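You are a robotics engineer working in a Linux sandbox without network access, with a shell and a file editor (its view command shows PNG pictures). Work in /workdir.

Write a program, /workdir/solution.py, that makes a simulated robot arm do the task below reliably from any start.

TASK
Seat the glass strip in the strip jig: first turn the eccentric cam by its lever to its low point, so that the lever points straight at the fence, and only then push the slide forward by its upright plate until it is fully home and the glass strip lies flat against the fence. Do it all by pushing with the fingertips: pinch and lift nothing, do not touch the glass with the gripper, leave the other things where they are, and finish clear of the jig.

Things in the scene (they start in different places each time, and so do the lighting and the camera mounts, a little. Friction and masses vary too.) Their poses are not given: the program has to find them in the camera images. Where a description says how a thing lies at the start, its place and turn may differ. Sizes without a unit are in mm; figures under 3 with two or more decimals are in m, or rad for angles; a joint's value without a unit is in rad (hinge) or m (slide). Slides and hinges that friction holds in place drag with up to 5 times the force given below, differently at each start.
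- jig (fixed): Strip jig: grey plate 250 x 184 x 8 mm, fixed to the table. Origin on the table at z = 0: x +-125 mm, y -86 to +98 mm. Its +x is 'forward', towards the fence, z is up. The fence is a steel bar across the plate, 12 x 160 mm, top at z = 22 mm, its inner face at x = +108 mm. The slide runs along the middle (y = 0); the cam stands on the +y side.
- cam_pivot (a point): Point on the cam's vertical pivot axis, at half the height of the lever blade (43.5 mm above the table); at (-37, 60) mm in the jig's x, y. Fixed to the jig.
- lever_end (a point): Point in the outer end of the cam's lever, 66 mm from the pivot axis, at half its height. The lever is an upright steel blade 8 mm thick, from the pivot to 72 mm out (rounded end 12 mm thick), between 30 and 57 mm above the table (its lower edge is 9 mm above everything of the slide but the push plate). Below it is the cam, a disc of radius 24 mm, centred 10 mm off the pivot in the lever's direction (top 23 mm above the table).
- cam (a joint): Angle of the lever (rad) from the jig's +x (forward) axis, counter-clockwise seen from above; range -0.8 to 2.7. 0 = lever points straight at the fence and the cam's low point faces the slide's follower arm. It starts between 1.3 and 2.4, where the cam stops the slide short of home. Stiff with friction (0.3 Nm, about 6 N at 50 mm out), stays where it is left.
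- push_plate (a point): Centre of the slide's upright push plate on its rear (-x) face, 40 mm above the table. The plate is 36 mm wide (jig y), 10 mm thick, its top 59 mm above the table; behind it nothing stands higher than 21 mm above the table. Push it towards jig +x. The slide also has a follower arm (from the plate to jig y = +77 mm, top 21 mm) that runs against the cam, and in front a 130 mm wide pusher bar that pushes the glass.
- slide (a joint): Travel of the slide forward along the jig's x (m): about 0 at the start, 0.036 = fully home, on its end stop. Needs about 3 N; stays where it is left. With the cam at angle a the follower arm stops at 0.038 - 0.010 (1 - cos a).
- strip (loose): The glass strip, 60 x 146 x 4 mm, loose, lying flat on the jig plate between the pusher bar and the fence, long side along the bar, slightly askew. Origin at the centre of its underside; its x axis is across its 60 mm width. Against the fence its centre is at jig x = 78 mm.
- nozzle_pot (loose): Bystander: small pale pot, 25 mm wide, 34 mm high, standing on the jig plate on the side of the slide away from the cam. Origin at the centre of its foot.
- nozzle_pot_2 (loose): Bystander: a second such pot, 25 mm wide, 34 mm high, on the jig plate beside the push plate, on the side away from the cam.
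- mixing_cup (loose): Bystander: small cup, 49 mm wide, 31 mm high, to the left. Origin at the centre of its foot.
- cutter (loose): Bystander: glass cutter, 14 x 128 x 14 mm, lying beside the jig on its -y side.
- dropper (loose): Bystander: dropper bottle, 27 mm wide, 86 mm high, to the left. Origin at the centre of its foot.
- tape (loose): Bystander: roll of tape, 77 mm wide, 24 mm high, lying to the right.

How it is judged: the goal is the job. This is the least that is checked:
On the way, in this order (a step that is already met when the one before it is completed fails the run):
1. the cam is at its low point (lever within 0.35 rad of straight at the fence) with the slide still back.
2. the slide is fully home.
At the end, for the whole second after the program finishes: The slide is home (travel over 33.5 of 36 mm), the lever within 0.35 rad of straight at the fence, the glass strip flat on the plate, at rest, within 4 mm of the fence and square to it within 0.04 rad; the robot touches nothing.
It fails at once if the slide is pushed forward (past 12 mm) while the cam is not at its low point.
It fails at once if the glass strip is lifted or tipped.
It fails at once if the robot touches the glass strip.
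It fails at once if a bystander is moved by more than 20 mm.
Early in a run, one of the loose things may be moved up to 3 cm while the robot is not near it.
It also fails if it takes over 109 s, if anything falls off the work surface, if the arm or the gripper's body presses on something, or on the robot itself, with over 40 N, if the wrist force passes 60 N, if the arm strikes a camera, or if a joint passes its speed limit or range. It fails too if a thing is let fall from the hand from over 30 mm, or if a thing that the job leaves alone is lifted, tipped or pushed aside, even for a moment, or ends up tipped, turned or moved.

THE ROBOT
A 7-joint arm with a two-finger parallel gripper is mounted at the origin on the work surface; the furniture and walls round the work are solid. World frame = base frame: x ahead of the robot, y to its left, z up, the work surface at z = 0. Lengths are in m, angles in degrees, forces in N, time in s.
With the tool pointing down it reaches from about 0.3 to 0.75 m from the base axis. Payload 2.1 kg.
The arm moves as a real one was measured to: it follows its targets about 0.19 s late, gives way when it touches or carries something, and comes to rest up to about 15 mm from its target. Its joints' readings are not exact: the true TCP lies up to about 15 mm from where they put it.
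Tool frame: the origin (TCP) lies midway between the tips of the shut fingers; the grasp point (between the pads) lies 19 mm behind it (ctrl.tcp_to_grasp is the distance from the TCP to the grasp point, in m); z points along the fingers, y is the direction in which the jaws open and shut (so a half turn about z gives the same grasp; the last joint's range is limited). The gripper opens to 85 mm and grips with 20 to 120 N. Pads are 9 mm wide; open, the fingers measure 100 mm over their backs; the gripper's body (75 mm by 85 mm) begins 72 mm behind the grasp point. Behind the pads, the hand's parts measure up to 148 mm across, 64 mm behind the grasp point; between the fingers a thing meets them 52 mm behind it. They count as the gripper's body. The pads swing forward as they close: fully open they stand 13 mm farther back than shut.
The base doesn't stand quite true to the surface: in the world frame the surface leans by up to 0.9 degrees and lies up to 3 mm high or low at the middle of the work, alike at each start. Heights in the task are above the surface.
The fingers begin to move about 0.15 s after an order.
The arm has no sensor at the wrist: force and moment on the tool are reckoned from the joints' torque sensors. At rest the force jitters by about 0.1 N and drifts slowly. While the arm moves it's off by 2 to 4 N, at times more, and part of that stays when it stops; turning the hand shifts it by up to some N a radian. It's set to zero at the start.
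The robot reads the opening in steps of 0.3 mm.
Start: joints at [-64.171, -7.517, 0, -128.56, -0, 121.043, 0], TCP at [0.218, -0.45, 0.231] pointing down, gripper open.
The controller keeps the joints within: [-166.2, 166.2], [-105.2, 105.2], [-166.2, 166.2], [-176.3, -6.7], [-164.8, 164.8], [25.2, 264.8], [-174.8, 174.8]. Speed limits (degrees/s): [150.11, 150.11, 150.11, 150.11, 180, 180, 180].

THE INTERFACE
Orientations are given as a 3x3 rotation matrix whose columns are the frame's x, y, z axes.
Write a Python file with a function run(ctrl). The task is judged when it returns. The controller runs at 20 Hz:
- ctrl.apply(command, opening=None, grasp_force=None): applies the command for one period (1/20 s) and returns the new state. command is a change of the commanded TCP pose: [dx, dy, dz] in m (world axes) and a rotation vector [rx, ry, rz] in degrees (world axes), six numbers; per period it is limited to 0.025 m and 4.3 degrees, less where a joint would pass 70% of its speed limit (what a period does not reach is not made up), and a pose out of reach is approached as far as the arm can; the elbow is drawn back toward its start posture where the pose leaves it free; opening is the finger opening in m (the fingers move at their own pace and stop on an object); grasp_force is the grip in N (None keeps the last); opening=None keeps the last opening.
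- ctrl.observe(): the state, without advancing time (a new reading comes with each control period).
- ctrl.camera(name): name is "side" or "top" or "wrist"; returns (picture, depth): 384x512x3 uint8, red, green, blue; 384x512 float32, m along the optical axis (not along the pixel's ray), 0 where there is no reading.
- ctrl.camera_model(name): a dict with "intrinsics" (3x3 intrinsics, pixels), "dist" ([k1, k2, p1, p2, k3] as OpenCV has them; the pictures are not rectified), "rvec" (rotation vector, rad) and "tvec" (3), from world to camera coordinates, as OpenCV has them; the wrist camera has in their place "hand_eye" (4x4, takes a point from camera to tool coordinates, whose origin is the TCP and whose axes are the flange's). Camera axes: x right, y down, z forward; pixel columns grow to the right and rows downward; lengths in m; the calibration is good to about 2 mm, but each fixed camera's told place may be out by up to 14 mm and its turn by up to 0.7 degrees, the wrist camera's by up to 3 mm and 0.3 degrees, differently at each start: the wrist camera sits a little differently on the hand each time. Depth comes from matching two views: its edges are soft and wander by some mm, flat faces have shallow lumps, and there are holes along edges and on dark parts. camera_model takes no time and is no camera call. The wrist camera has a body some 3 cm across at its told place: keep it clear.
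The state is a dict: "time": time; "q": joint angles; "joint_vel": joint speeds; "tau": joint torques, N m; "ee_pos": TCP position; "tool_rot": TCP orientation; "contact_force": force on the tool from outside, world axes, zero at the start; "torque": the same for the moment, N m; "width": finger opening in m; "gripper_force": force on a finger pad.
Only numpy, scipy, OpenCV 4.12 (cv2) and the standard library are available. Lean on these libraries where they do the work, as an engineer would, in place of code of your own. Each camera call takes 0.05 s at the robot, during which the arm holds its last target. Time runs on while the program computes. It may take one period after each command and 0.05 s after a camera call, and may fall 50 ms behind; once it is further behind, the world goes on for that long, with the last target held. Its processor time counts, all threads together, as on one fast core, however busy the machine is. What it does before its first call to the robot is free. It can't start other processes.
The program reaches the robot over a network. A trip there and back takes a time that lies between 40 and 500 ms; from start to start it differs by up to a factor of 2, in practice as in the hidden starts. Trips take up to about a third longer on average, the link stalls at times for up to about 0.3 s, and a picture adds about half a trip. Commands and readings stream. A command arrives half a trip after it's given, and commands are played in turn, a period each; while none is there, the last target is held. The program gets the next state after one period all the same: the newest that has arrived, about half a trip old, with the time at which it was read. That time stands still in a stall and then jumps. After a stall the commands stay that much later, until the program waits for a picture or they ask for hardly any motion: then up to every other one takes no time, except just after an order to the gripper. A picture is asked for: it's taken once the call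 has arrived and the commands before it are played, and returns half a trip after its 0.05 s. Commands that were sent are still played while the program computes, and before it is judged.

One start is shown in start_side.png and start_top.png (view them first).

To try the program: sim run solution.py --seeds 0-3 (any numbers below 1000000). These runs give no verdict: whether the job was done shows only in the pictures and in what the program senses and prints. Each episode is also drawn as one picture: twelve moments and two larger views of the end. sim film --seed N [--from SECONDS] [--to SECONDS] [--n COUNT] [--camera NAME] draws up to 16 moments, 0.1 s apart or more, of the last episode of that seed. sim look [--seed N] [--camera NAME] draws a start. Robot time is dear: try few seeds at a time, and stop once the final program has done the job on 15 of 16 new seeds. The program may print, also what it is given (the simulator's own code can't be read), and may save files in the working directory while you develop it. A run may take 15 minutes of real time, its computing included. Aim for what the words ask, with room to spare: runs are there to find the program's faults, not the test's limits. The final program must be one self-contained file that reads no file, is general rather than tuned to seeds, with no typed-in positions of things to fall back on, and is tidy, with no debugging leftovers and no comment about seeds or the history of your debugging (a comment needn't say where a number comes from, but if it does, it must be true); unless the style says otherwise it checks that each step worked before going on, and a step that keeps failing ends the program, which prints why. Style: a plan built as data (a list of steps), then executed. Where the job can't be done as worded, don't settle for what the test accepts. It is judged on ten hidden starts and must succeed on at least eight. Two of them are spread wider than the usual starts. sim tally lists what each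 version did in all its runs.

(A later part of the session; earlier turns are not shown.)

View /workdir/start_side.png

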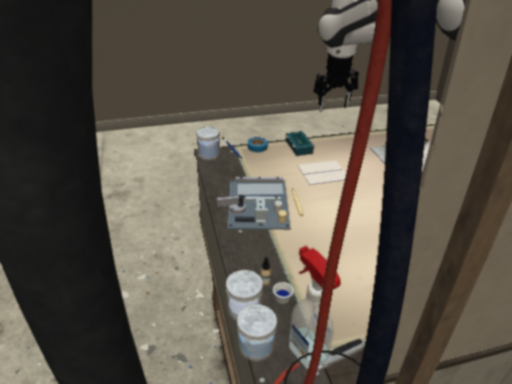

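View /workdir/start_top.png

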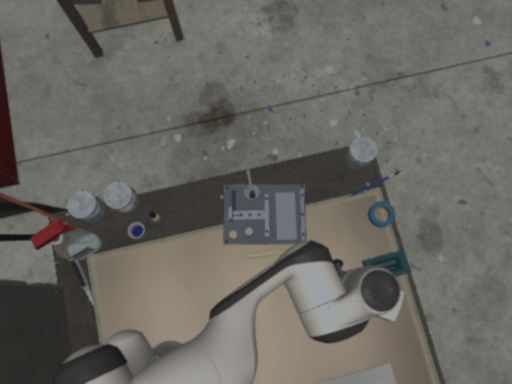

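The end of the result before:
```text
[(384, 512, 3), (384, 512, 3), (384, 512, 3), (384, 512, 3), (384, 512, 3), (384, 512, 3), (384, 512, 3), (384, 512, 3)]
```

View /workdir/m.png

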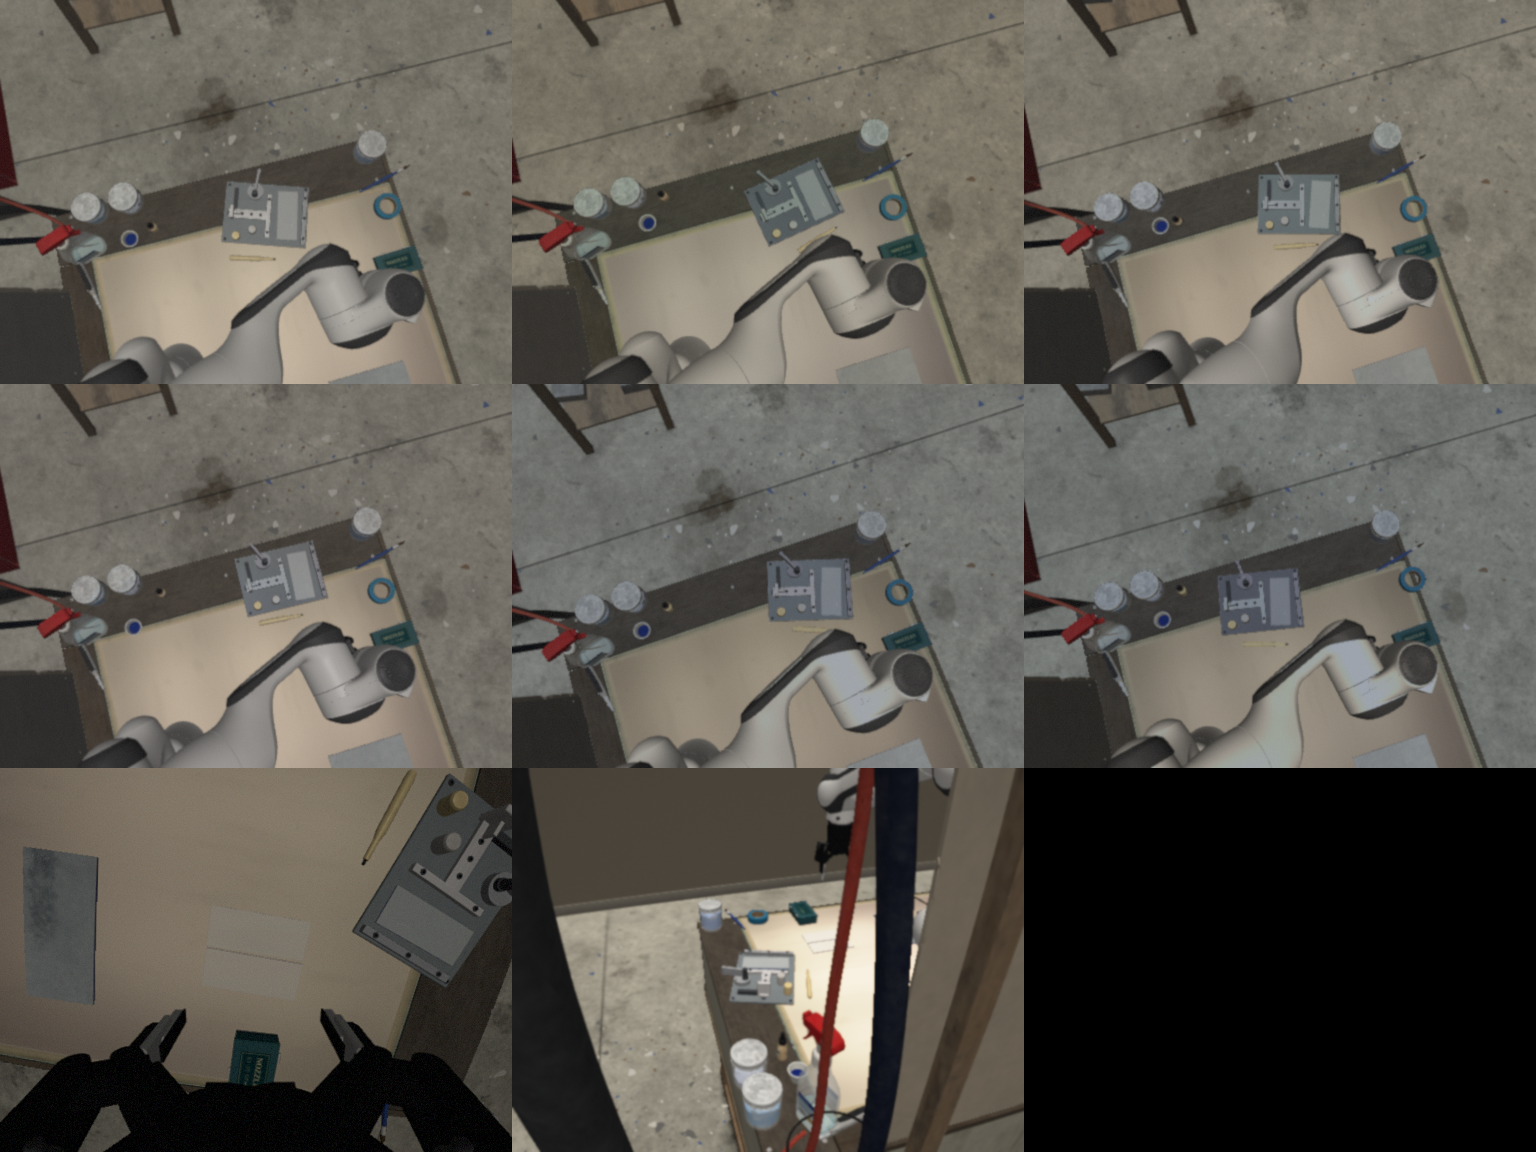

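```bash
cd /workdir; mkdir -p data; cat > probe0.py <<'E'
import numpy as np, pickle, time
def run(ctrl):
    np.set_printoptions(precision=4,suppress=True)
    s=ctrl.observe(); print(s, ctrl.tcp_to_grasp)
    d={'s':s}
    for n in ('top','side','wrist'):
        m=ctrl.camera_model(n); print(n,m)
        d[n]=(m,)+tuple(ctrl.camera(n)); print(ctrl.observe()['time'])
    for i in range(30):
        s=ctrl.apply([0]*6,opening=0.0); print(s['time'],s['width'],s['ee_pos'],s['contact_force'])
    d['wrist2']=(m,)+tuple(ctrl.camera('wrist'))
    pickle.dump(d,open('data/p0.pkl','wb'))
E
sim run probe0.py --seeds 0; ls data
```

```text
seed 0: ran (5.67 s)
  peaks (forces smoothed over 0.04 s; joint_speed as a share of its limit): {'wrist_N': 0.2, 'joint_speed': 0.0}
  printed:
    {'time': 0.0, 'q': array([ -64.1718,   -7.5681,    0.0531, -128.5654,   -0.    ,  121.0362,
              0.001 ]), 'joint_vel': array([-0.0581, -0.0273, -0.0557, -0.0015,  0.0239,  0.089 ,  0.0224]), 'tau': array([  0.1241, -26.2581,   0.0309,  23.0696,   0.6903,   2.3698,
            -0.0285]), 'ee_pos': array([ 0.2182, -0.4499,  0.2317]), 'tool_rot': array([[ 0.4365, -0.8997,  0.0002],
           [-0.8997, -0.4365, -0.0007],
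           [ 0.0007,  0.0001, -1.    ]]), 'contact_force': array([0., 0., 0.]), 'torque': array([-0.0021, -0.0014, -0.0032]), 'gripper_force': 0.0, 'width': 0.08532000000000001} 0.0187
    top {'intrinsics': array([[453.9368,   0.    , 257.4518],
           [  0.    , 453.9368, 200.1919],
           [  0.    ,   0.    ,   1.    ]]), 'dist': array([0.0228, 0.    , 0.    , 0.    , 0.    ]), 'rvec': array([ 2.1225, -2.1286,  0.1999]), 'tvec': array([-0.214 ,  0.4844,  1.284 ])}
    0.5
    side {'intrinsics': array([[443.6846,   0.    , 246.2249],
           [  0.    , 443.6846, 190.234 ],
           [  0.    ,   0.    ,   1.    ]]), 'dist': array([-0.0931,  0.    ,  0.    ,  0.    ,  0.    ]), 'rvec': array([ 0.0243, -2.78  ,  1.459 ]), 'tvec': array([0.453 , 0.1841, 1.1544])}
    1.225
    wrist {'intrinsics': array([[268.6434,   0.    , 257.4971],
           [  0.    , 268.6434, 199.0099],
           [  0.    ,   0.    ,   1.    ]]), 'dist': array([-0.0513,  0.    ,  0.    ,  0.    ,  0.    ]), 'hand_eye': array([[-0.0003,  0.9686,  0.2486, -0.0703],
           [-1.    ,  0.    , -0.0014, -0.0033],
           [-0.0014, -0.2486,  0.9686, -0.1716],
           [ 0.    ,  0.    ,  0.    ,  1.    ]])}
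    1.8833
    1.9333 0.08532000000000001 [ 0.2182 -0.4499  0.2317] [0.2563 0.0123 0.05  ]
    1.9833 0.08532000000000001 [ 0.2182 -0.4499  0.2317] [ 0.2772 -0.1338 -0.0751]
    2.125 0.08532000000000001 [ 0.2182 -0.4499  0.2317] [ 0.1503 -0.0444 -0.1198]
    2.1583 0.08532000000000001 [ 0.2183 -0.4499  0.2317] [ 0.1314  0.1539 -0.0445]
    2.2083 0.08532000000000001 [ 0.2182 -0.4499  0.2317] [ 0.0144  0.1117 -0.0435]
    2.2583 0.08532000000000001 [ 0.2182 -0.4499  0.2317] [ 0.216   0.0394 -0.1827]
    2.3167 0.08532000000000001 [ 0.2182 -0.4499  0.2317] [ 0.2446  0.0278 -0.1786]
    2.3667 0.08532000000000001 [ 0.2182 -0.4499  0.2317] [ 0.0444  0.1473 -0.2001]
    2.4167 0.08532000000000001 [ 0.2182 -0.4499  0.2317] [ 0.1588 -0.0368 -0.3457]
    2.45 0.08532000000000001 [ 0.2182 -0.4499  0.2317] [ 0.1283  0.1585 -0.1486]
    2.475 0.08532000000000001 [ 0.2183 -0.4499  0.2317] [ 0.1801 -0.036  -0.2816]
    2.525 0.08532000000000001 [ 0.2182 -0.4499  0.2317] [ 0.1711 -0.0032 -0.1003]
    2.575 0.08073 [ 0.2182 -0.4499  0.2317] [ 0.368  -0.0862 -0.3112]
    2.6 0.07695 [ 0.2182 -0.4499  0.2317] [ 0.3035  0.1225 -0.3892]
    2.65 0.06939000000000001 [ 0.2182 -0.4499  0.2317] [ 0.4918  0.1069 -0.4079]
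    2.7 0.0621 [ 0.2182 -0.4499  0.2317] [ 0.34    0.1206 -0.3684]
    2.75 0.05454 [ 0.2182 -0.4499  0.2317] [ 0.0872  0.0034 -0.3881]
    2.8417 0.04077 [ 0.2182 -0.4499  0.2317] [ 0.3485 -0.0668 -0.4226]
    2.8917 0.03321 [ 0.2182 -0.4499  0.2317] [ 0.267  -0.1579 -0.3793]
    2.9083 0.030780000000000002 [ 0.2182 -0.4499  0.2317] [ 0.3134 -0.168  -0.2923]
    2.95 0.02457 [ 0.2182 -0.4499  0.2317] [ 0.2689  0.0957 -0.2546]
    3.0 0.01701 [ 0.2182 -0.4499  0.2317] [ 0.3503 -0.1368 -0.3116]
    3.05 0.00945 [ 0.2183 -0.4499  0.2317] [ 0.4914  0.0368 -0.3998]
    3.1667 0.0 [ 0.2182 -0.4499  0.2317] [ 0.3734  0.0778 -0.5014]
    3.2167 0.0 [ 0.2182 -0.4499  0.2317] [ 0.5908 -0.0249 -0.239 ]
    3.2167 0.0 [ 0.2182 -0.4499  0.2317] [ 0.5908 -0.0249 -0.239 ]
    3.25 0.0 [ 0.2182 -0.4499  0.2317] [ 0.5629 -0.0976 -0.1985]
    3.3 0.0 [ 0.2182 -0.4499  0.2317] [ 0.5099  0.0514 -0.309 ]
    3.35 0.0 [ 0.2182 -0.4499  0.2317] [ 0.5001  0.0447 -0.0739]
    3.3917 0.0 [ 0.2182 -0.4499  0.2317] [ 0.5272  0.0157 -0.1922]
seed 0 drawn, picture: /workdir/pics/film_1_0.png
1 run
p0.pkl
```

```bash
cd /workdir; cat > util.py <<'E'
import numpy as np, cv2, pickle
np.set_printoptions(precision=4,suppress=True,linewidth=160)
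def rays(m):
    u,v=np.meshgrid(np.arange(512.),np.arange(384.))
    p=cv2.undistortPoints(np.dstack([u,v]).reshape(-1,1,2),m['intrinsics'],m['dist']).reshape(384,512,2)
    return np.dstack([p,np.ones((384,512))])
def camT(m,s=None):
    T=np.eye(4)
    if 'hand_eye' in m:
        T[:3,:3]=s['tool_rot'];T[:3,3]=s['ee_pos'];return T@m['hand_eye']
    R=cv2.Rodrigues(m['rvec'])[0];T[:3,:3]=R.T;T[:3,3]=-R.T@m['tvec'];return T
def cloud(m,d,T):
    return (rays(m)*d[...,None])@T[:3,:3].T+T[:3,3]
def col(z,a,b,valid=None):
    c=cv2.applyColorMap((np.clip((z-a)/(b-a),0,1)*255).astype(np.uint8),cv2.COLORMAP_TURBO)
    if valid is not None: c[~valid]=0
    return c
E
python3 -c "
from util import *
d=pickle.load(open('data/p0.pkl','rb'))
rows=[]
for n in ('top','side','wrist','wrist2'):
    m,im,de=d[n];T=camT(m,d['s']);print(n,T[:3,3]);P=cloud(m,de,T)
    if n=='top':
        for uv in [(265,215),(90,205),(370,145),(130,240),(50,240)]: print(P[uv[1],uv[0]])
    rows.append(np.hstack([im[...,::-1],col(P[...,2],-.02,.07,de>0) if n!='wrist2' else col(de,.08,.22,de>0)]))
cv2.imwrite('m.png',np.vstack(rows))
"
```

View /workdir/m.png

```text
top [ 0.2391 -0.2117  1.3517]
[ 0.4438 -0.2377  0.0193]
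[0.4616 0.2529 0.0969]
[ 0.6344 -0.5391  0.0975]
[0.3715 0.16   0.0135]
[0.3462 0.2744 0.2768]
side [0.4451 0.8519 0.8048]
wrist [ 0.1905 -0.385   0.4033]
wrist2 [ 0.1905 -0.385   0.4033]
```

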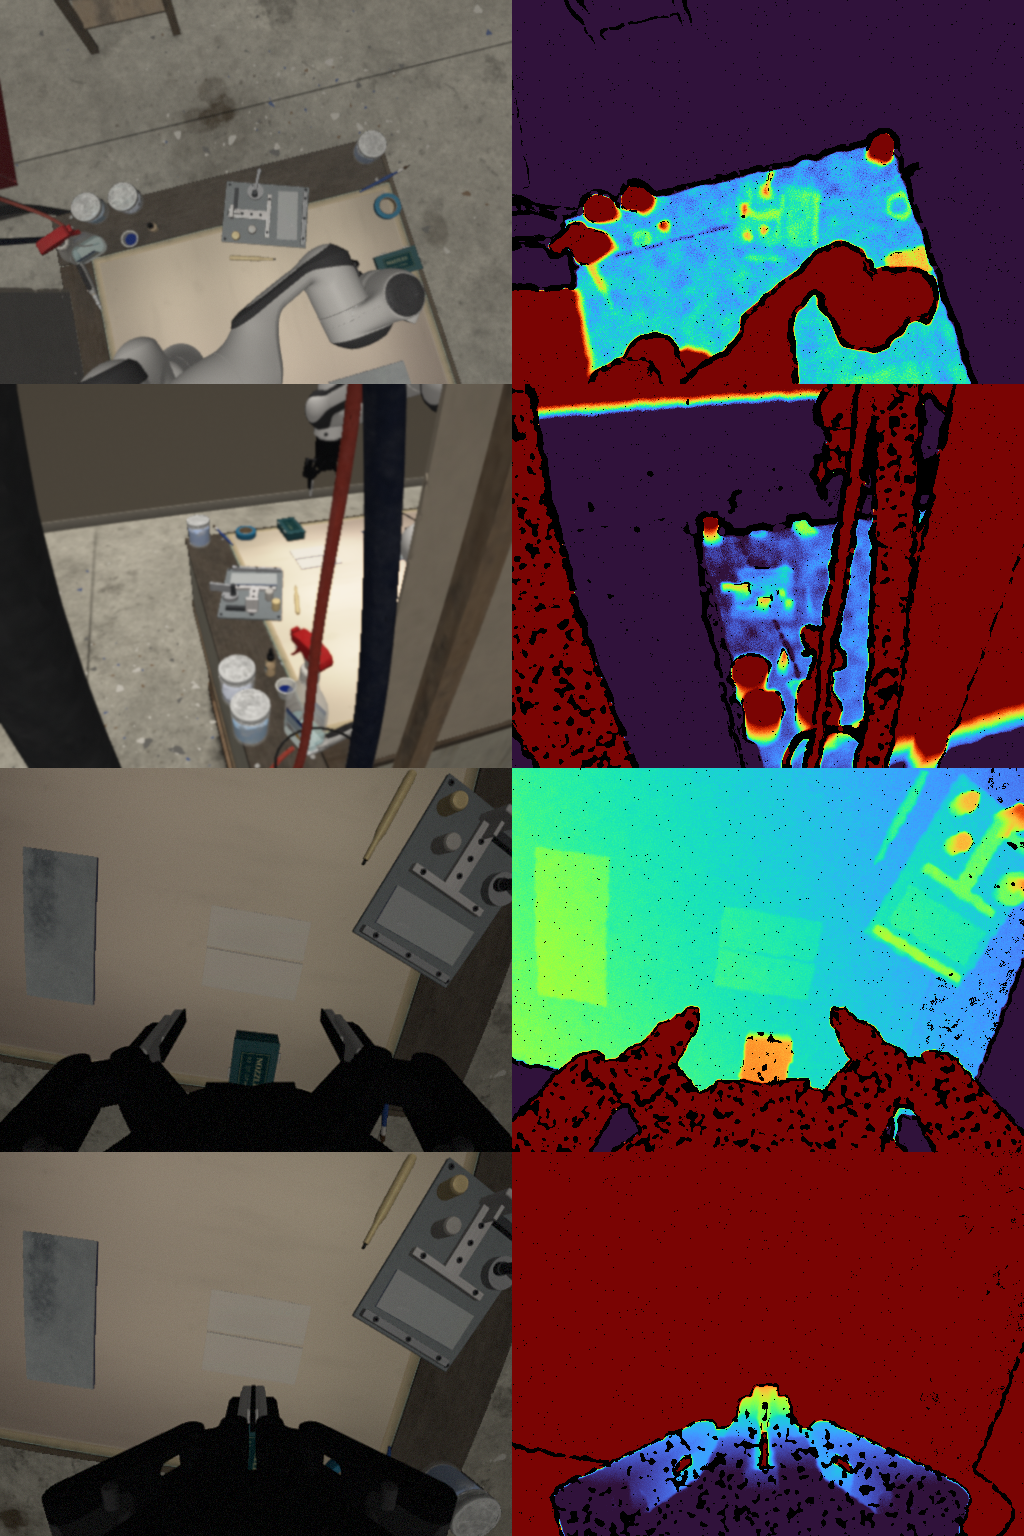

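```bash
cd /workdir; cat > probe1.py <<'E'
import numpy as np, pickle
from scipy.spatial.transform import Rotation as Ro
def down(y):
    c,s=np.cos(y),np.sin(y); return np.array([[c,s,0],[s,-c,0],[0,0,-1.]])
def run(ctrl):
    np.set_printoptions(precision=4,suppress=True)
    s=ctrl.observe(); cp=s['ee_pos'].copy(); cR=s['tool_rot'].copy()
    log=[];shots=[]
    def go(p,R,v=0.15):
        nonlocal cp,cR
        d=np.array(p)-cp; r=Ro.from_matrix(R@cR.T).as_rotvec(degrees=True)
        n=int(max(np.linalg.norm(d)/v,np.linalg.norm(r)/40,0.4)*20*1.5)
        u=(1-np.cos(np.linspace(0,np.pi,n+1)))/2
        for a,b in zip(np.diff(u),u[1:]):
            s=ctrl.apply(np.r_[d*a,r*a],opening=0.0,grasp_force=100); log.append((cp+d*b,s))
        cp=np.array(p);cR=R
        for i in range(25):
            s=ctrl.apply([0]*6); log.append((cp,s))
        im,de=ctrl.camera('wrist'); s=ctrl.observe()
        print(s['time'],cp,s['ee_pos']-cp,Ro.from_matrix(s['tool_rot']@cR.T).as_rotvec(degrees=True),s['contact_force'],s['q'])
        shots.append((s,im,de))
    y=np.radians(-95);R=down(y);o=np.array([.444,-.238,0]);Rj=Ro.from_euler('z',y).as_matrix()
    for p in [(.07,0,.2),(.07,0,.13),(.02,.04,.10),(-.03,.10,.10),(-.10,0,.10)]:
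        go(o+Rj@p,R)
    side=ctrl.camera('side')
    go(o+Rj@(0,.06,.11),down(y+np.pi/2))
    go(o+Rj@(.06,.06,.11),down(y+np.pi/2))
    pickle.dump(dict(m=ctrl.camera_model('wrist'),log=log,shots=shots,side=side),open('data/p1.pkl','wb'))
E
sim run probe1.py --seeds 0; python3 -c "
from util import *
d=pickle.load(open('data/p1.pkl','rb'));m=d['m']
rows=[]
for s,im,de in d['shots']:
    P=cloud(m,de,camT(m,s))
    rows.append(np.hstack([np.clip(im[...,::-1]*1.6,0,255).astype('u1'),col(P[...,2],-.02,.07,de>0)]))
rows.append(rows[0]*0)
cv2.imwrite('m.png',np.hstack([np.vstack(rows[:4]),np.vstack(rows[4:])]))
"
```

View /workdir/m.png

```text
seed 0: ran (26.03 s)
  peaks (forces smoothed over 0.04 s; joint_speed as a share of its limit): {'wrist_N': 1.08, 'joint_speed': 0.26}
  printed:
    4.425 [ 0.4379 -0.3077  0.2   ] [-0.0088  0.0055 -0.0009] [0.359  0.6771 1.0158] [ 3.0749 -1.2393 -1.0092] [ -42.9873   -0.7521    7.852  -125.5445   -0.0001  124.04     58.8476]
    7.1667 [ 0.4379 -0.3077  0.13  ] [-0.003   0.0038 -0.0021] [1.0204 0.6295 0.8387] [ 3.2232 -0.0574 -0.0337] [ -39.3473    6.2851    4.2457 -128.1979   -0.0001  133.3604   59.0387]
    9.8083 [ 0.4821 -0.2614  0.1   ] [-0.0074  0.0066 -0.0001] [1.0127 0.3991 0.5411] [ 2.7206 -1.8499 -0.2878] [ -32.416    10.1473    3.9494 -127.8469   -0.0001  137.133    65.9358]
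    12.5583 [ 0.5462 -0.2168  0.1   ] [-0.0039  0.0045 -0.0011] [ 0.6428 -0.7202  0.5125] [ 2.9684 -0.4078 -1.2499] [ -25.0601   15.8339    3.4593 -120.0244   -0.1122  136.2579   72.833 ]
    15.825 [ 0.4527 -0.1384  0.1   ] [-0.0004 -0.0009 -0.0039] [0.4243 1.3325 1.0321] [ 3.4919 -3.3454 -1.4394] [ -20.1919    1.3479    3.073  -140.3768   -0.1121  140.3242   76.9361]
    21.925 [ 0.5038 -0.2432  0.11  ] [-0.0024  0.0042 -0.0005] [-0.2375 -0.6514 -0.7256] [-7.7468 -1.2384 -1.0332] [ -26.2533   10.6432    0.7508 -125.8025   -0.1129  137.1353  -19.7084]
    24.5 [ 0.4985 -0.303   0.11  ] [-0.0034  0.002  -0.0007] [-0.5868 -0.4092 -0.5663] [-8.8507 -2.1645 -0.7168] [ -30.3396   14.2319   -0.8735 -120.6222   -0.1122  135.5049  -25.5392]
seed 0 drawn, picture: /workdir/pics/film_2_0.png
1 run
```

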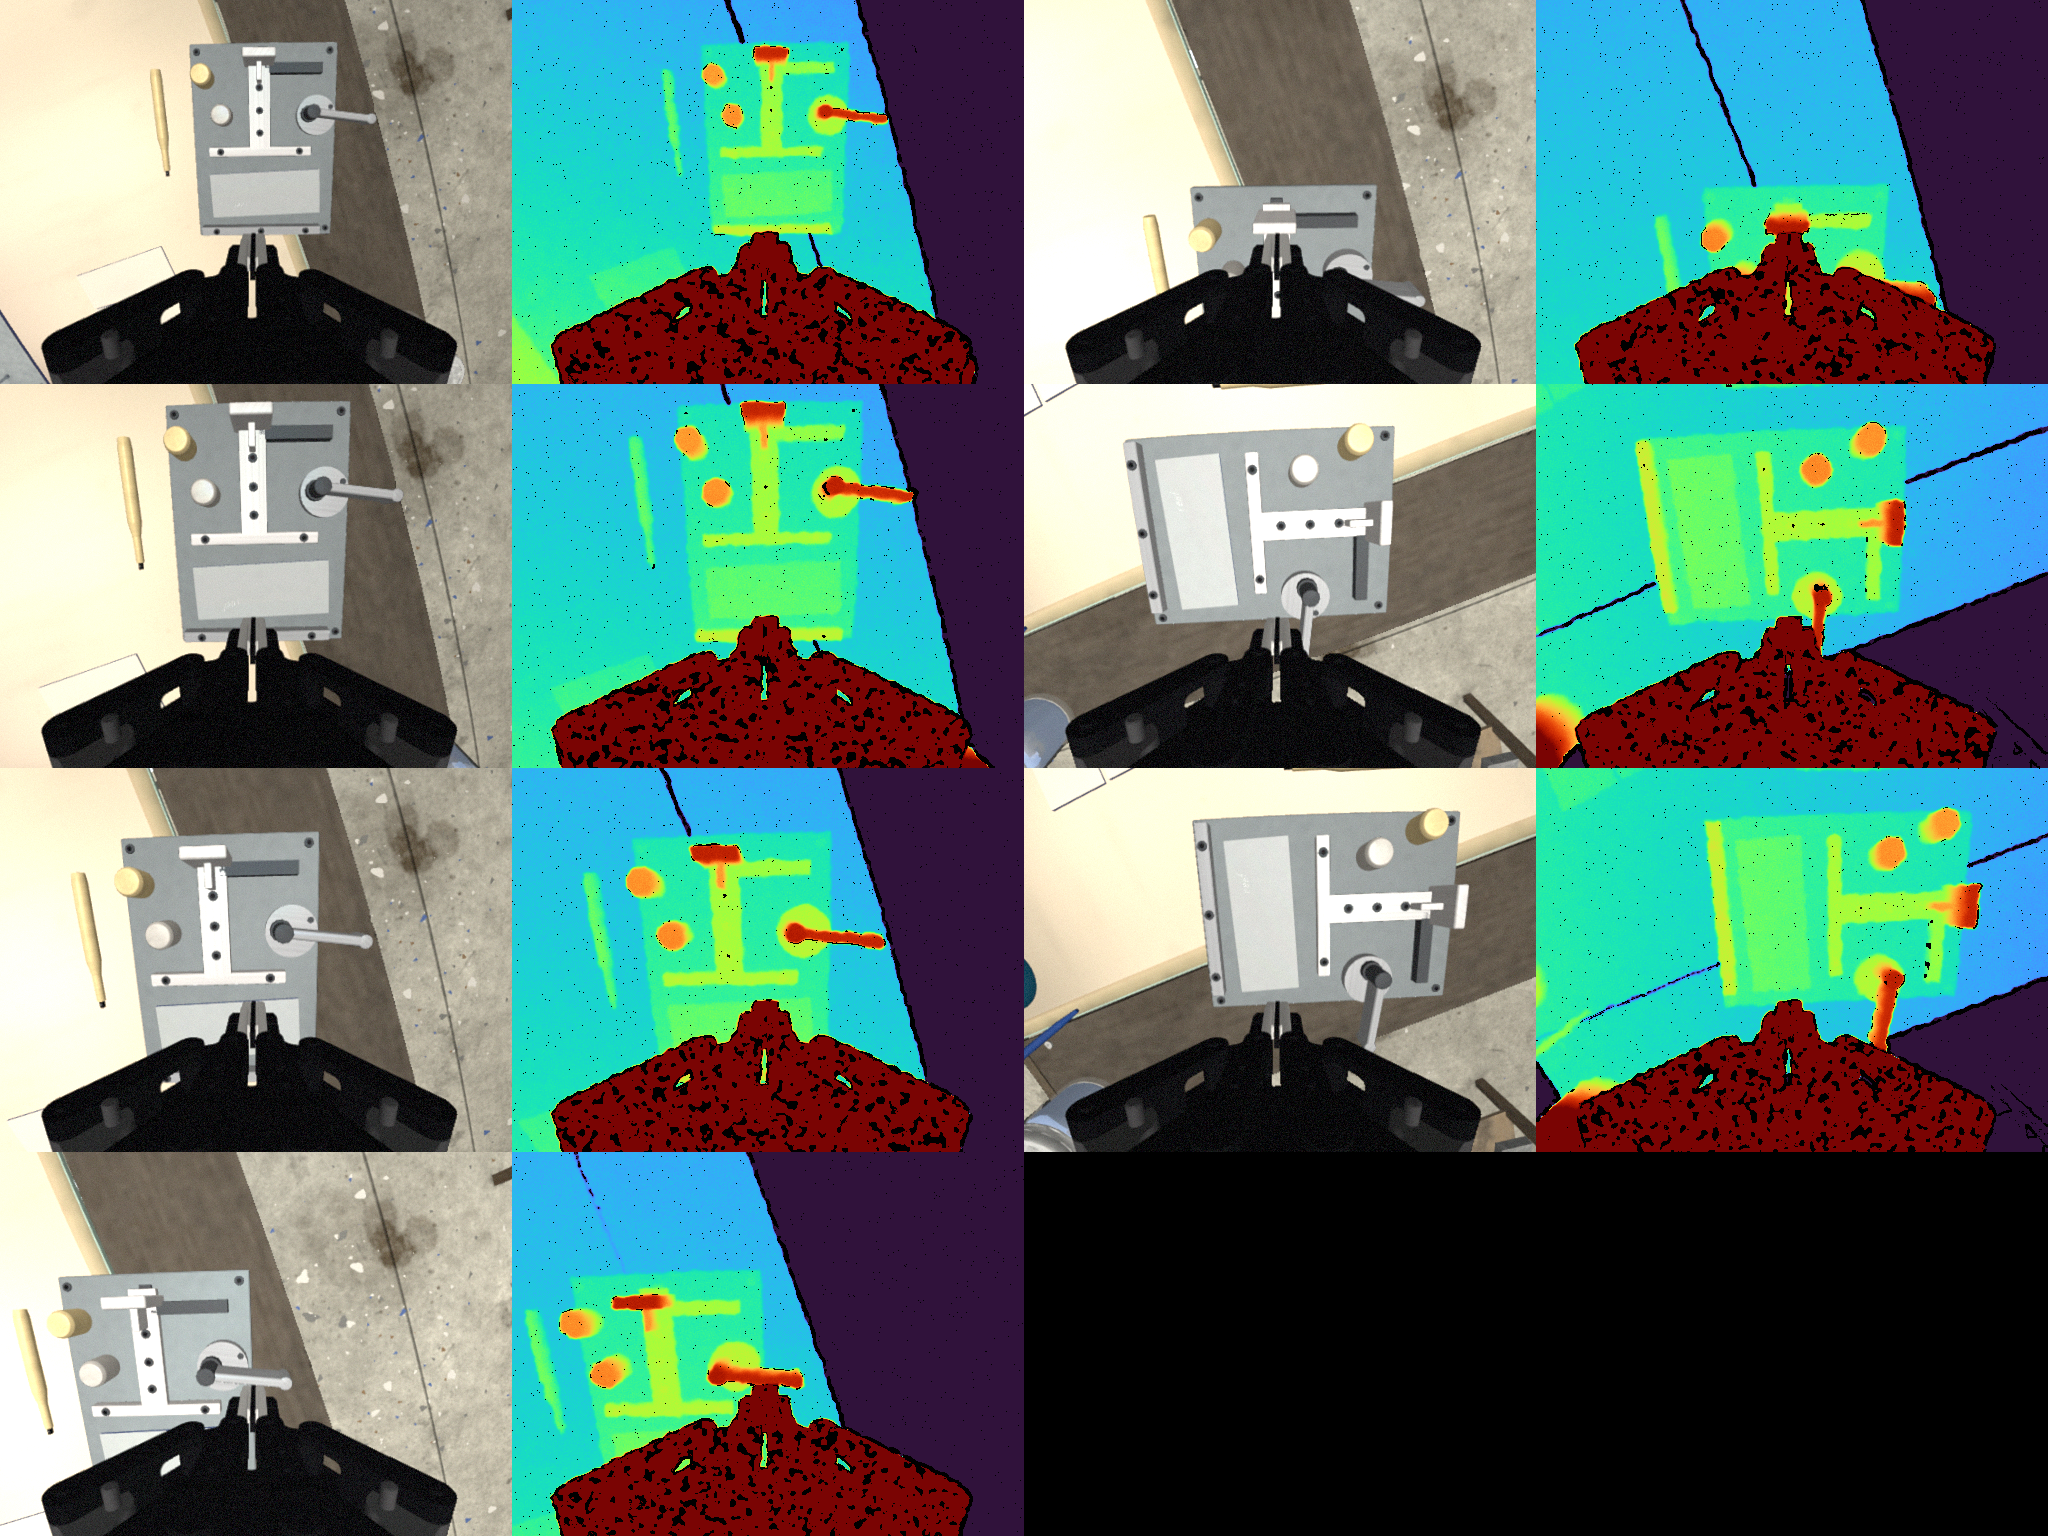

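```bash
cd /workdir; cat > an1.py <<'E'
from util import *
from scipy.spatial.transform import Rotation as Ro
d=pickle.load(open('data/p1.pkl','rb'));m=d['m']
o=np.array([.444,-.238,0]);Rj=Ro.from_euler('z',-95,degrees=True).as_matrix()
outs=[]
for k,(s,im,de) in enumerate(d['shots']):
    P=(cloud(m,de,camT(m,s))-o)@Rj
    ok=(de>0)&(abs(P[...,2])<.04)&(np.hypot(P[...,0],P[...,1])<.3)
    Q=P[ok];A=np.c_[Q[:,:2],np.ones(len(Q))];w=np.ones(len(Q),bool)
    for t in (.01,.006,.004,.003,.002,.002,.002):
        c=np.linalg.lstsq(A[w],Q[w,2],rcond=None)[0];r=Q[:,2]-A@c;w=(r<t)&(r>-3*t)
    print(k,np.degrees(c[:2]),c[2],r[w].std(),w.mean())
    n=np.r_[-c[:2],1];n/=np.linalg.norm(n);R=Ro.align_vectors([[0,0,1]],[n])[0].as_matrix()
    L=(P-[0,0,c[2]])@R.T
    ok=(de>0)&(L[...,2]<.08)&(L[...,2]>-.01)
    Q=L[ok];C=im[ok];i=np.argsort(Q[:,2]);Q=Q[i];C=C[i]
    H=np.zeros((900,900));I=np.zeros((900,900,3),'u1')
    for q,cc in zip(Q,C):
        u,v=int(450+q[0]*3000),int(500-q[1]*3000)
        if 2<=u<897 and 2<=v<897: H[v-2:v+3,u-2:u+3]=q[2];I[v-2:v+3,u-2:u+3]=cc[::-1]
    if k in(1,5): outs.append(np.hstack([np.clip(I*1.5,0,255).astype('u1'),col(H,-.005,.065)]))
    if k==1:
        for nm,(u,v) in dict(plate=(225,440-384),lever=(370,492-384),push=(250,409-384),bar=(230,538-384),glass=(230,590-384),fence=(220,634-384),body=(254,500-384),pl2=(300,520-384)).items(): print(nm,L[v,u])
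cv2.imwrite('m.png',np.vstack(outs))
s,im,de=d['shots'][0]
T=m['hand_eye'];P=cloud(m,de,T)
for v in range(230,290,4):
    ok=(de[v]>0)&(de[v]<.22)&(abs(np.arange(512)-256)<45)
    if ok.any(): print(v,P[v][ok][:,1].min().round(4),P[v][ok][:,1].max().round(4),np.median(P[v][ok],0),P[v,246],P[v,260])
Ti=np.linalg.inv(T)
big=cv2.resize(np.clip(255*(im[210:310,200:310,::-1]/255.)**.6,0,255).astype('u1'),None,fx=8,fy=8,interpolation=cv2.INTER_CUBIC)
for p in [(x,y,z) for x in(-.0045,-.011) for y in(-.0075,0,.0075) for z in (0,-.0375)]:
    uv=cv2.projectPoints(np.array([p]),cv2.Rodrigues(Ti[:3,:3])[0],Ti[:3,3],m['intrinsics'],m['dist'])[0].ravel()
    cv2.circle(big,(int((uv[0]-200+.5)*8),int((uv[1]-210+.5)*8)),3,(0,0,255) if p[0]>-.005 else (0,255,0),-1)
side=d['side'][0]
cv2.imwrite('m2.png',np.hstack([big,cv2.resize(side[60:260,160:360,::-1],(800,800),interpolation=cv2.INTER_CUBIC)]))
E
python3 an1.py
```

View /workdir/m.png

View /workdir/m2.png

```text
0 [ 1.4403 -0.5418] 0.003649463035753666 0.0008576205366893953 0.6434033271010116
1 [ 1.3652 -0.4622] 0.0037643771868712387 0.0007864925342232567 0.5983852407990794
plate [-0.0778 -0.0357  0.0091]
lever [-0.0244  0.0946  0.0575]
push [-0.0873 -0.0094  0.0591]
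bar [ 0.0187 -0.0297  0.0215]
glass [ 0.0751 -0.0309  0.0124]
fence [ 0.1222 -0.0411  0.0228]
body [-0.0188 -0.0058  0.0222]
pl2 [-0.0006  0.0424  0.0089]
2 [ 1.2717 -0.3262] 0.004765891468448608 0.0007740545375410302 0.6266596854500909
3 [ 1.2702 -0.2427] 0.005572527414581605 0.0008299249073195521 0.6262914898926878
4 [ 1.0073 -0.1344] 0.006202194446902059 0.0007777148140001588 0.8341066288611075
5 [ 1.3634 -0.1359] 0.005118226847271732 0.0008073947485364921 0.6206224756474222
6 [ 1.4348 -0.2528] 0.0040934824756633115 0.0008212079226344208 0.5955010496444485
234 -0.0061 0.0073 [-0.0008 -0.0012  0.0019] [-0.0008  0.0044  0.0019] [ 0.0011 -0.0054  0.0068]
238 -0.007 0.0061 [-0.0052 -0.0004 -0.0157] [-0.0069  0.0034 -0.0197] [-0.0071 -0.0051 -0.0203]
242 -0.0068 0.0071 [-0.0059 -0.0002 -0.0235] [-0.0076  0.0031 -0.0274] [-0.0077 -0.005  -0.0276]
246 -0.0141 0.0149 [-0.0057 -0.0012 -0.0287] [-0.0069  0.003  -0.0314] [-0.0078 -0.0049 -0.0335]
250 -0.0135 0.0142 [-0.0057 -0.0004 -0.034 ] [-0.0069  0.0028 -0.0366] [-0.0081 -0.0049 -0.0391]
254 -0.0159 0.0145 [-0.0053 -0.0008 -0.0382] [-0.0046  0.0028 -0.0368] [-0.0076 -0.0048 -0.0429]
258 -0.015 0.0172 [-0.0055 -0.0005 -0.0434] [-0.0037  0.0027 -0.0397] [-0.0074 -0.0048 -0.0471]
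262 -0.0122 0.0148 [-0.0073  0.0002 -0.0512] [-0.0022  0.0026 -0.0414] [-0.0071 -0.0048 -0.0508]
266 -0.0172 0.0116 [-0.0108 -0.0019 -0.0618] [ 0.0003  0.0026 -0.0413] [-0.0093 -0.0047 -0.059 ]
270 -0.0165 0.0153 [-0.0104 -0.0017 -0.0647] [-0.0009  0.0024 -0.0477] [-0.0105 -0.0046 -0.0648]
274 -0.0257 0.0222 [-0.0106  0.0002 -0.0684] [-0.0071  0.0017 -0.0624] [-0.0703 -0.0033 -0.1716]
278 -0.0222 0.0174 [-0.0103  0.0013 -0.0712] [-0.0083  0.0015 -0.0679] [-0.0703 -0.0033 -0.1716]
282 -0.0213 0.0167 [-0.0104 -0.0051 -0.0744] [-0.0064  0.0015 -0.0679] [-0.0109 -0.0045 -0.0753]
286 -0.0214 0.0137 [-0.0142 -0.0057 -0.0834] [-0.0027  0.0017 -0.0652] [-0.011  -0.0045 -0.0783]
```

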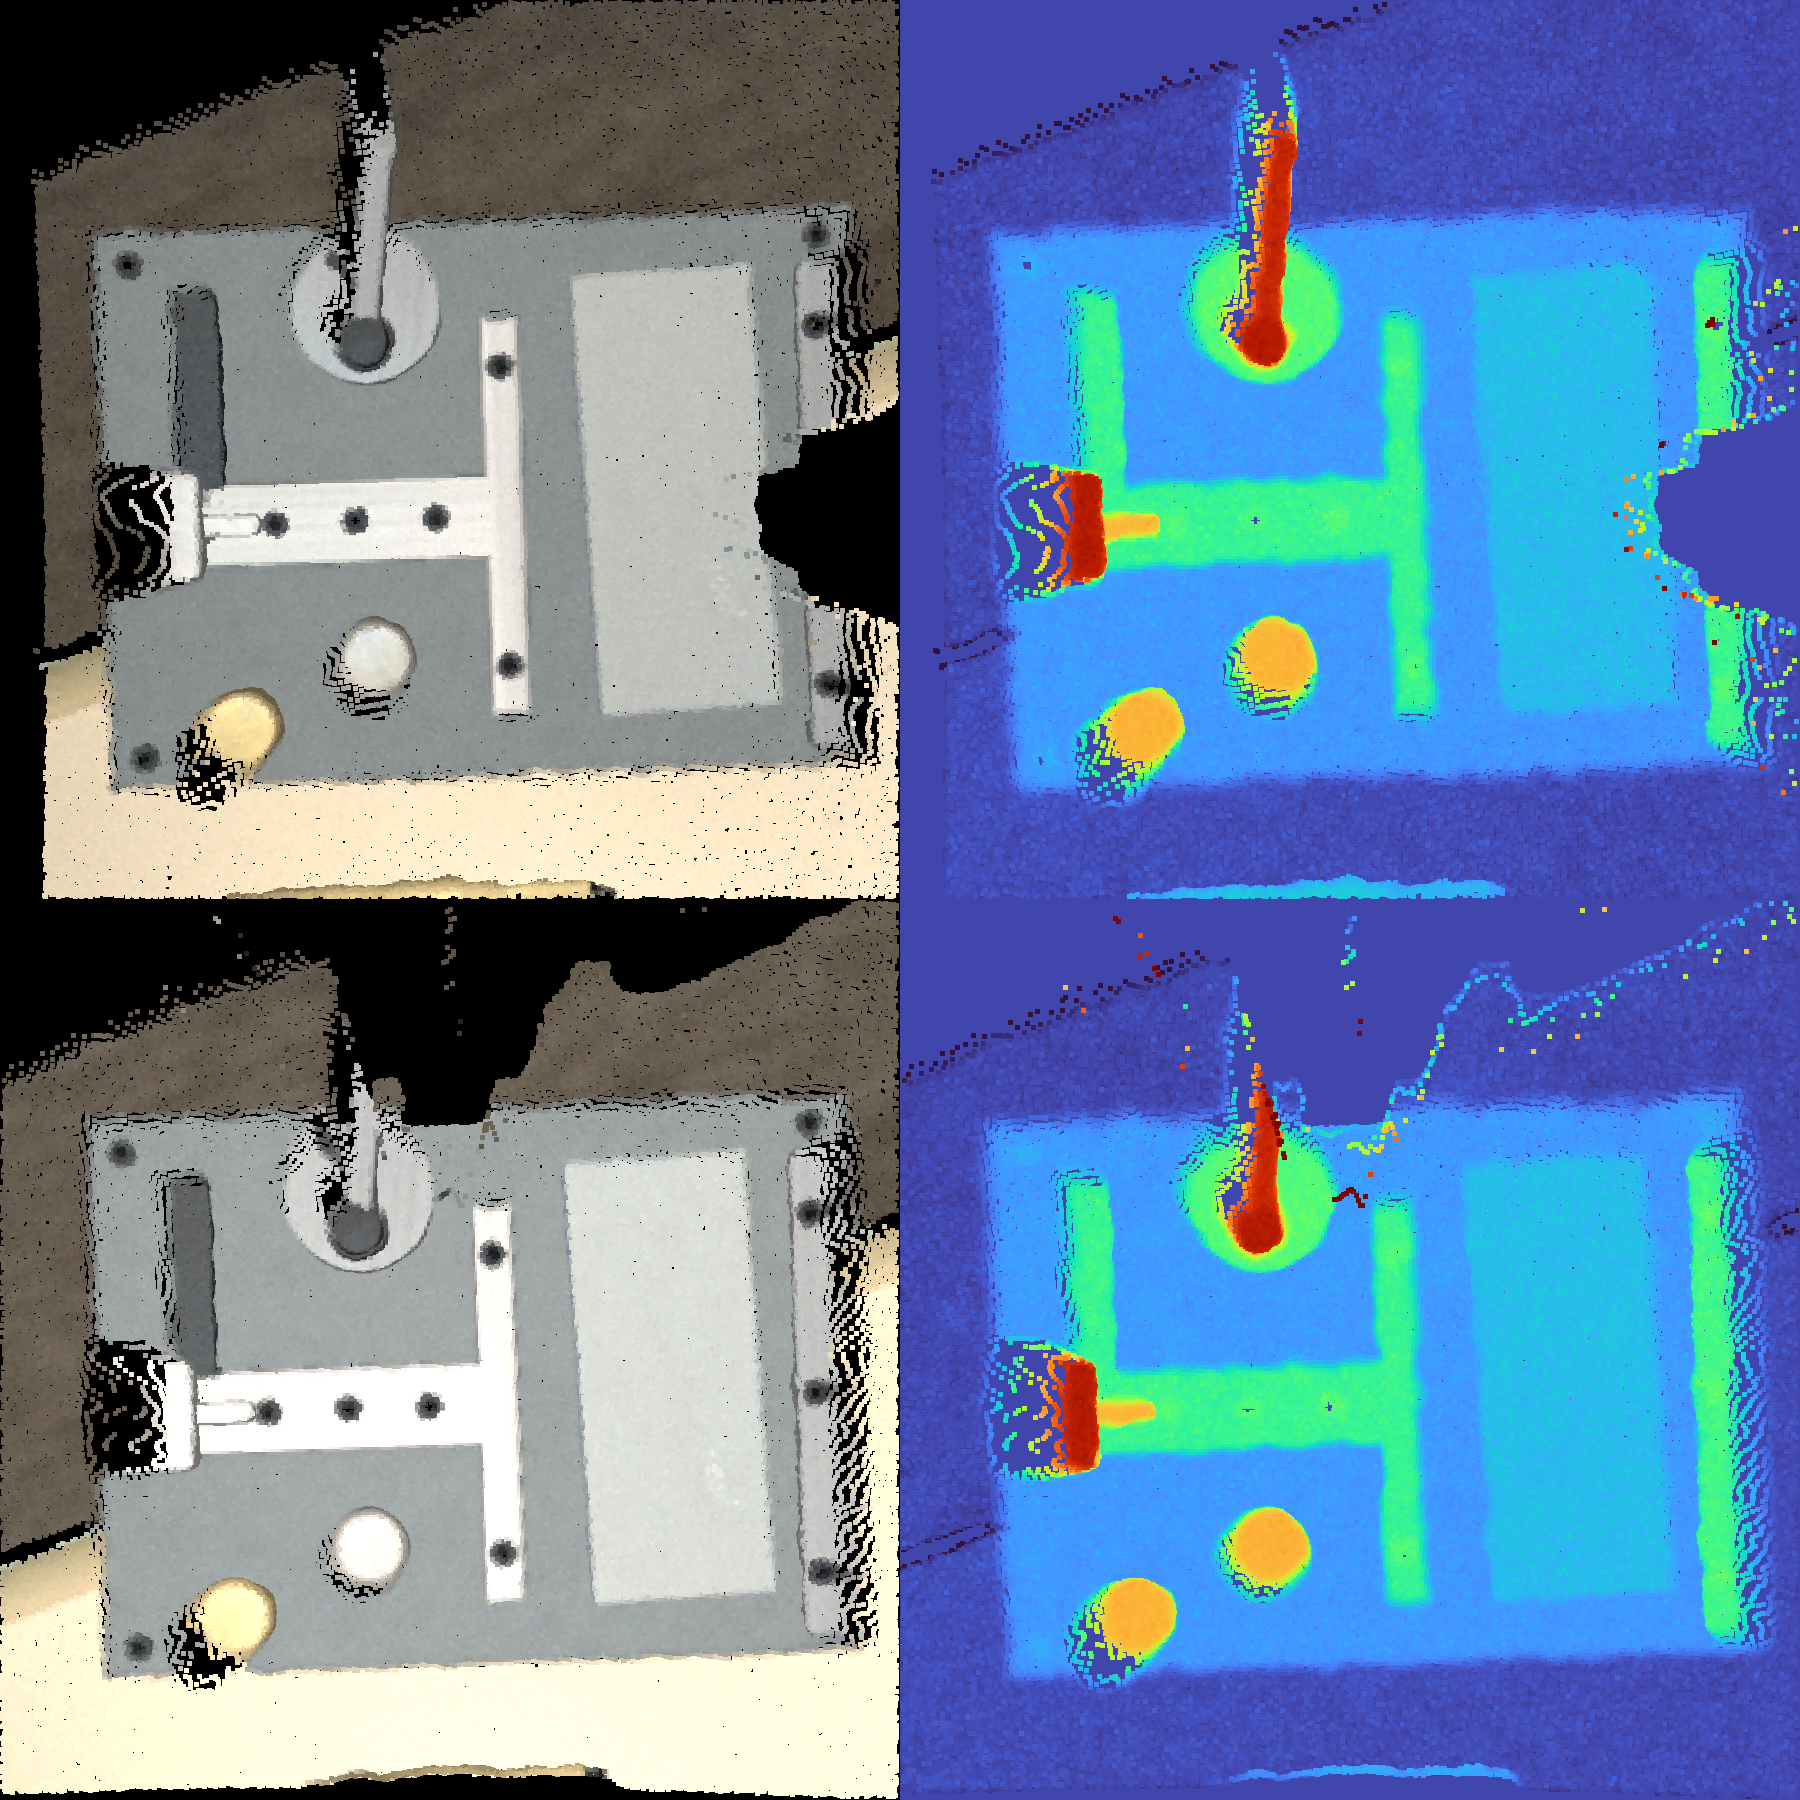

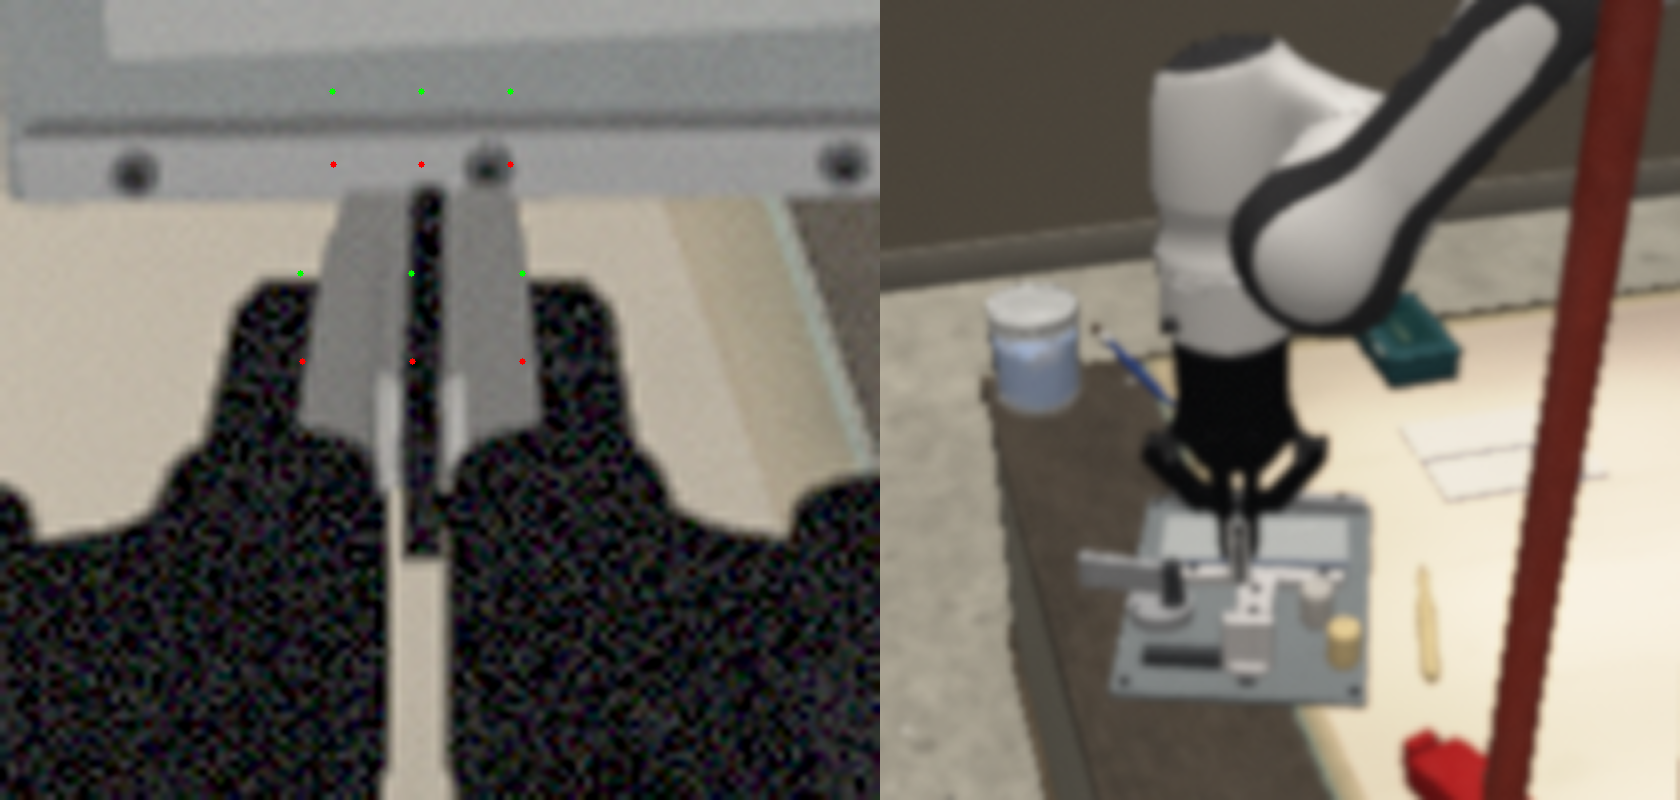

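```bash
cd /workdir; cat > plot.py <<'E'
import numpy as np,cv2
def plot(series,names,W=1500,H=220,x=None):
    cols=[(0,0,220),(0,150,0),(220,0,0),(0,0,0),(200,0,200),(0,180,180)];out=[]
    for S,nm in zip(series,names):
        S=np.array(S,float).reshape(len(S),-1);im=np.full((H,W,3),255,'u1');lo,hi=S.min(),S.max()+1e-9
        X=np.arange(len(S)) if x is None else np.array(x);Xp=60+(X-X[0])/(X[-1]-X[0])*(W-70)
        for v in np.linspace(lo,hi,6):
            y=int(H-10-(v-lo)/(hi-lo)*(H-30));cv2.line(im,(60,y),(W,y),(225,)*3);cv2.putText(im,f'{v:.1f}',(0,y),0,.4,(0,0,0))
        for v in np.linspace(X[0],X[-1],16):
            xx=int(60+(v-X[0])/(X[-1]-X[0])*(W-70));cv2.line(im,(xx,0),(xx,H),(225,)*3);cv2.putText(im,f'{v:.1f}',(xx,H-1),0,.35,(0,0,0))
        for k in range(S.shape[1]): cv2.polylines(im,[np.c_[Xp,H-10-(S[:,k]-lo)/(hi-lo)*(H-30)].astype(np.int32)],False,cols[k],1,cv2.LINE_AA)
        cv2.putText(im,nm,(70,14),0,.5,(0,0,0));out.append(im)
    return np.vstack(out)
E
python3 -c "
from util import *;from plot import plot
d=pickle.load(open('data/p1.pkl','rb'));L=d['log']
c=np.array([l[0] for l in L]);p=np.array([l[1]['ee_pos'] for l in L]);f=np.array([l[1]['contact_force'] for l in L])
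for k in range(5,16):print(k,np.std(c[:-k]-p[k:],0))
k=10
cv2.imwrite('m.png',plot([np.c_[c-c[-1],p-c[-1]][70:]*1e3,(c[:-k]-p[k:])[70:]*1e3,f[k:][70:]],['c,p','defl','f'],H=300))
"
```

View /workdir/m.png

```text
5 [0.0204 0.0185 0.0105]
6 [0.0185 0.0168 0.0098]
7 [0.0165 0.0151 0.009 ]
8 [0.0145 0.0133 0.0082]
9 [0.0125 0.0115 0.0074]
10 [0.0105 0.0096 0.0065]
11 [0.0084 0.0078 0.0055]
12 [0.0065 0.006  0.0046]
13 [0.0048 0.0045 0.0036]
14 [0.0038 0.0035 0.0028]
15 [0.0038 0.0036 0.0022]
```

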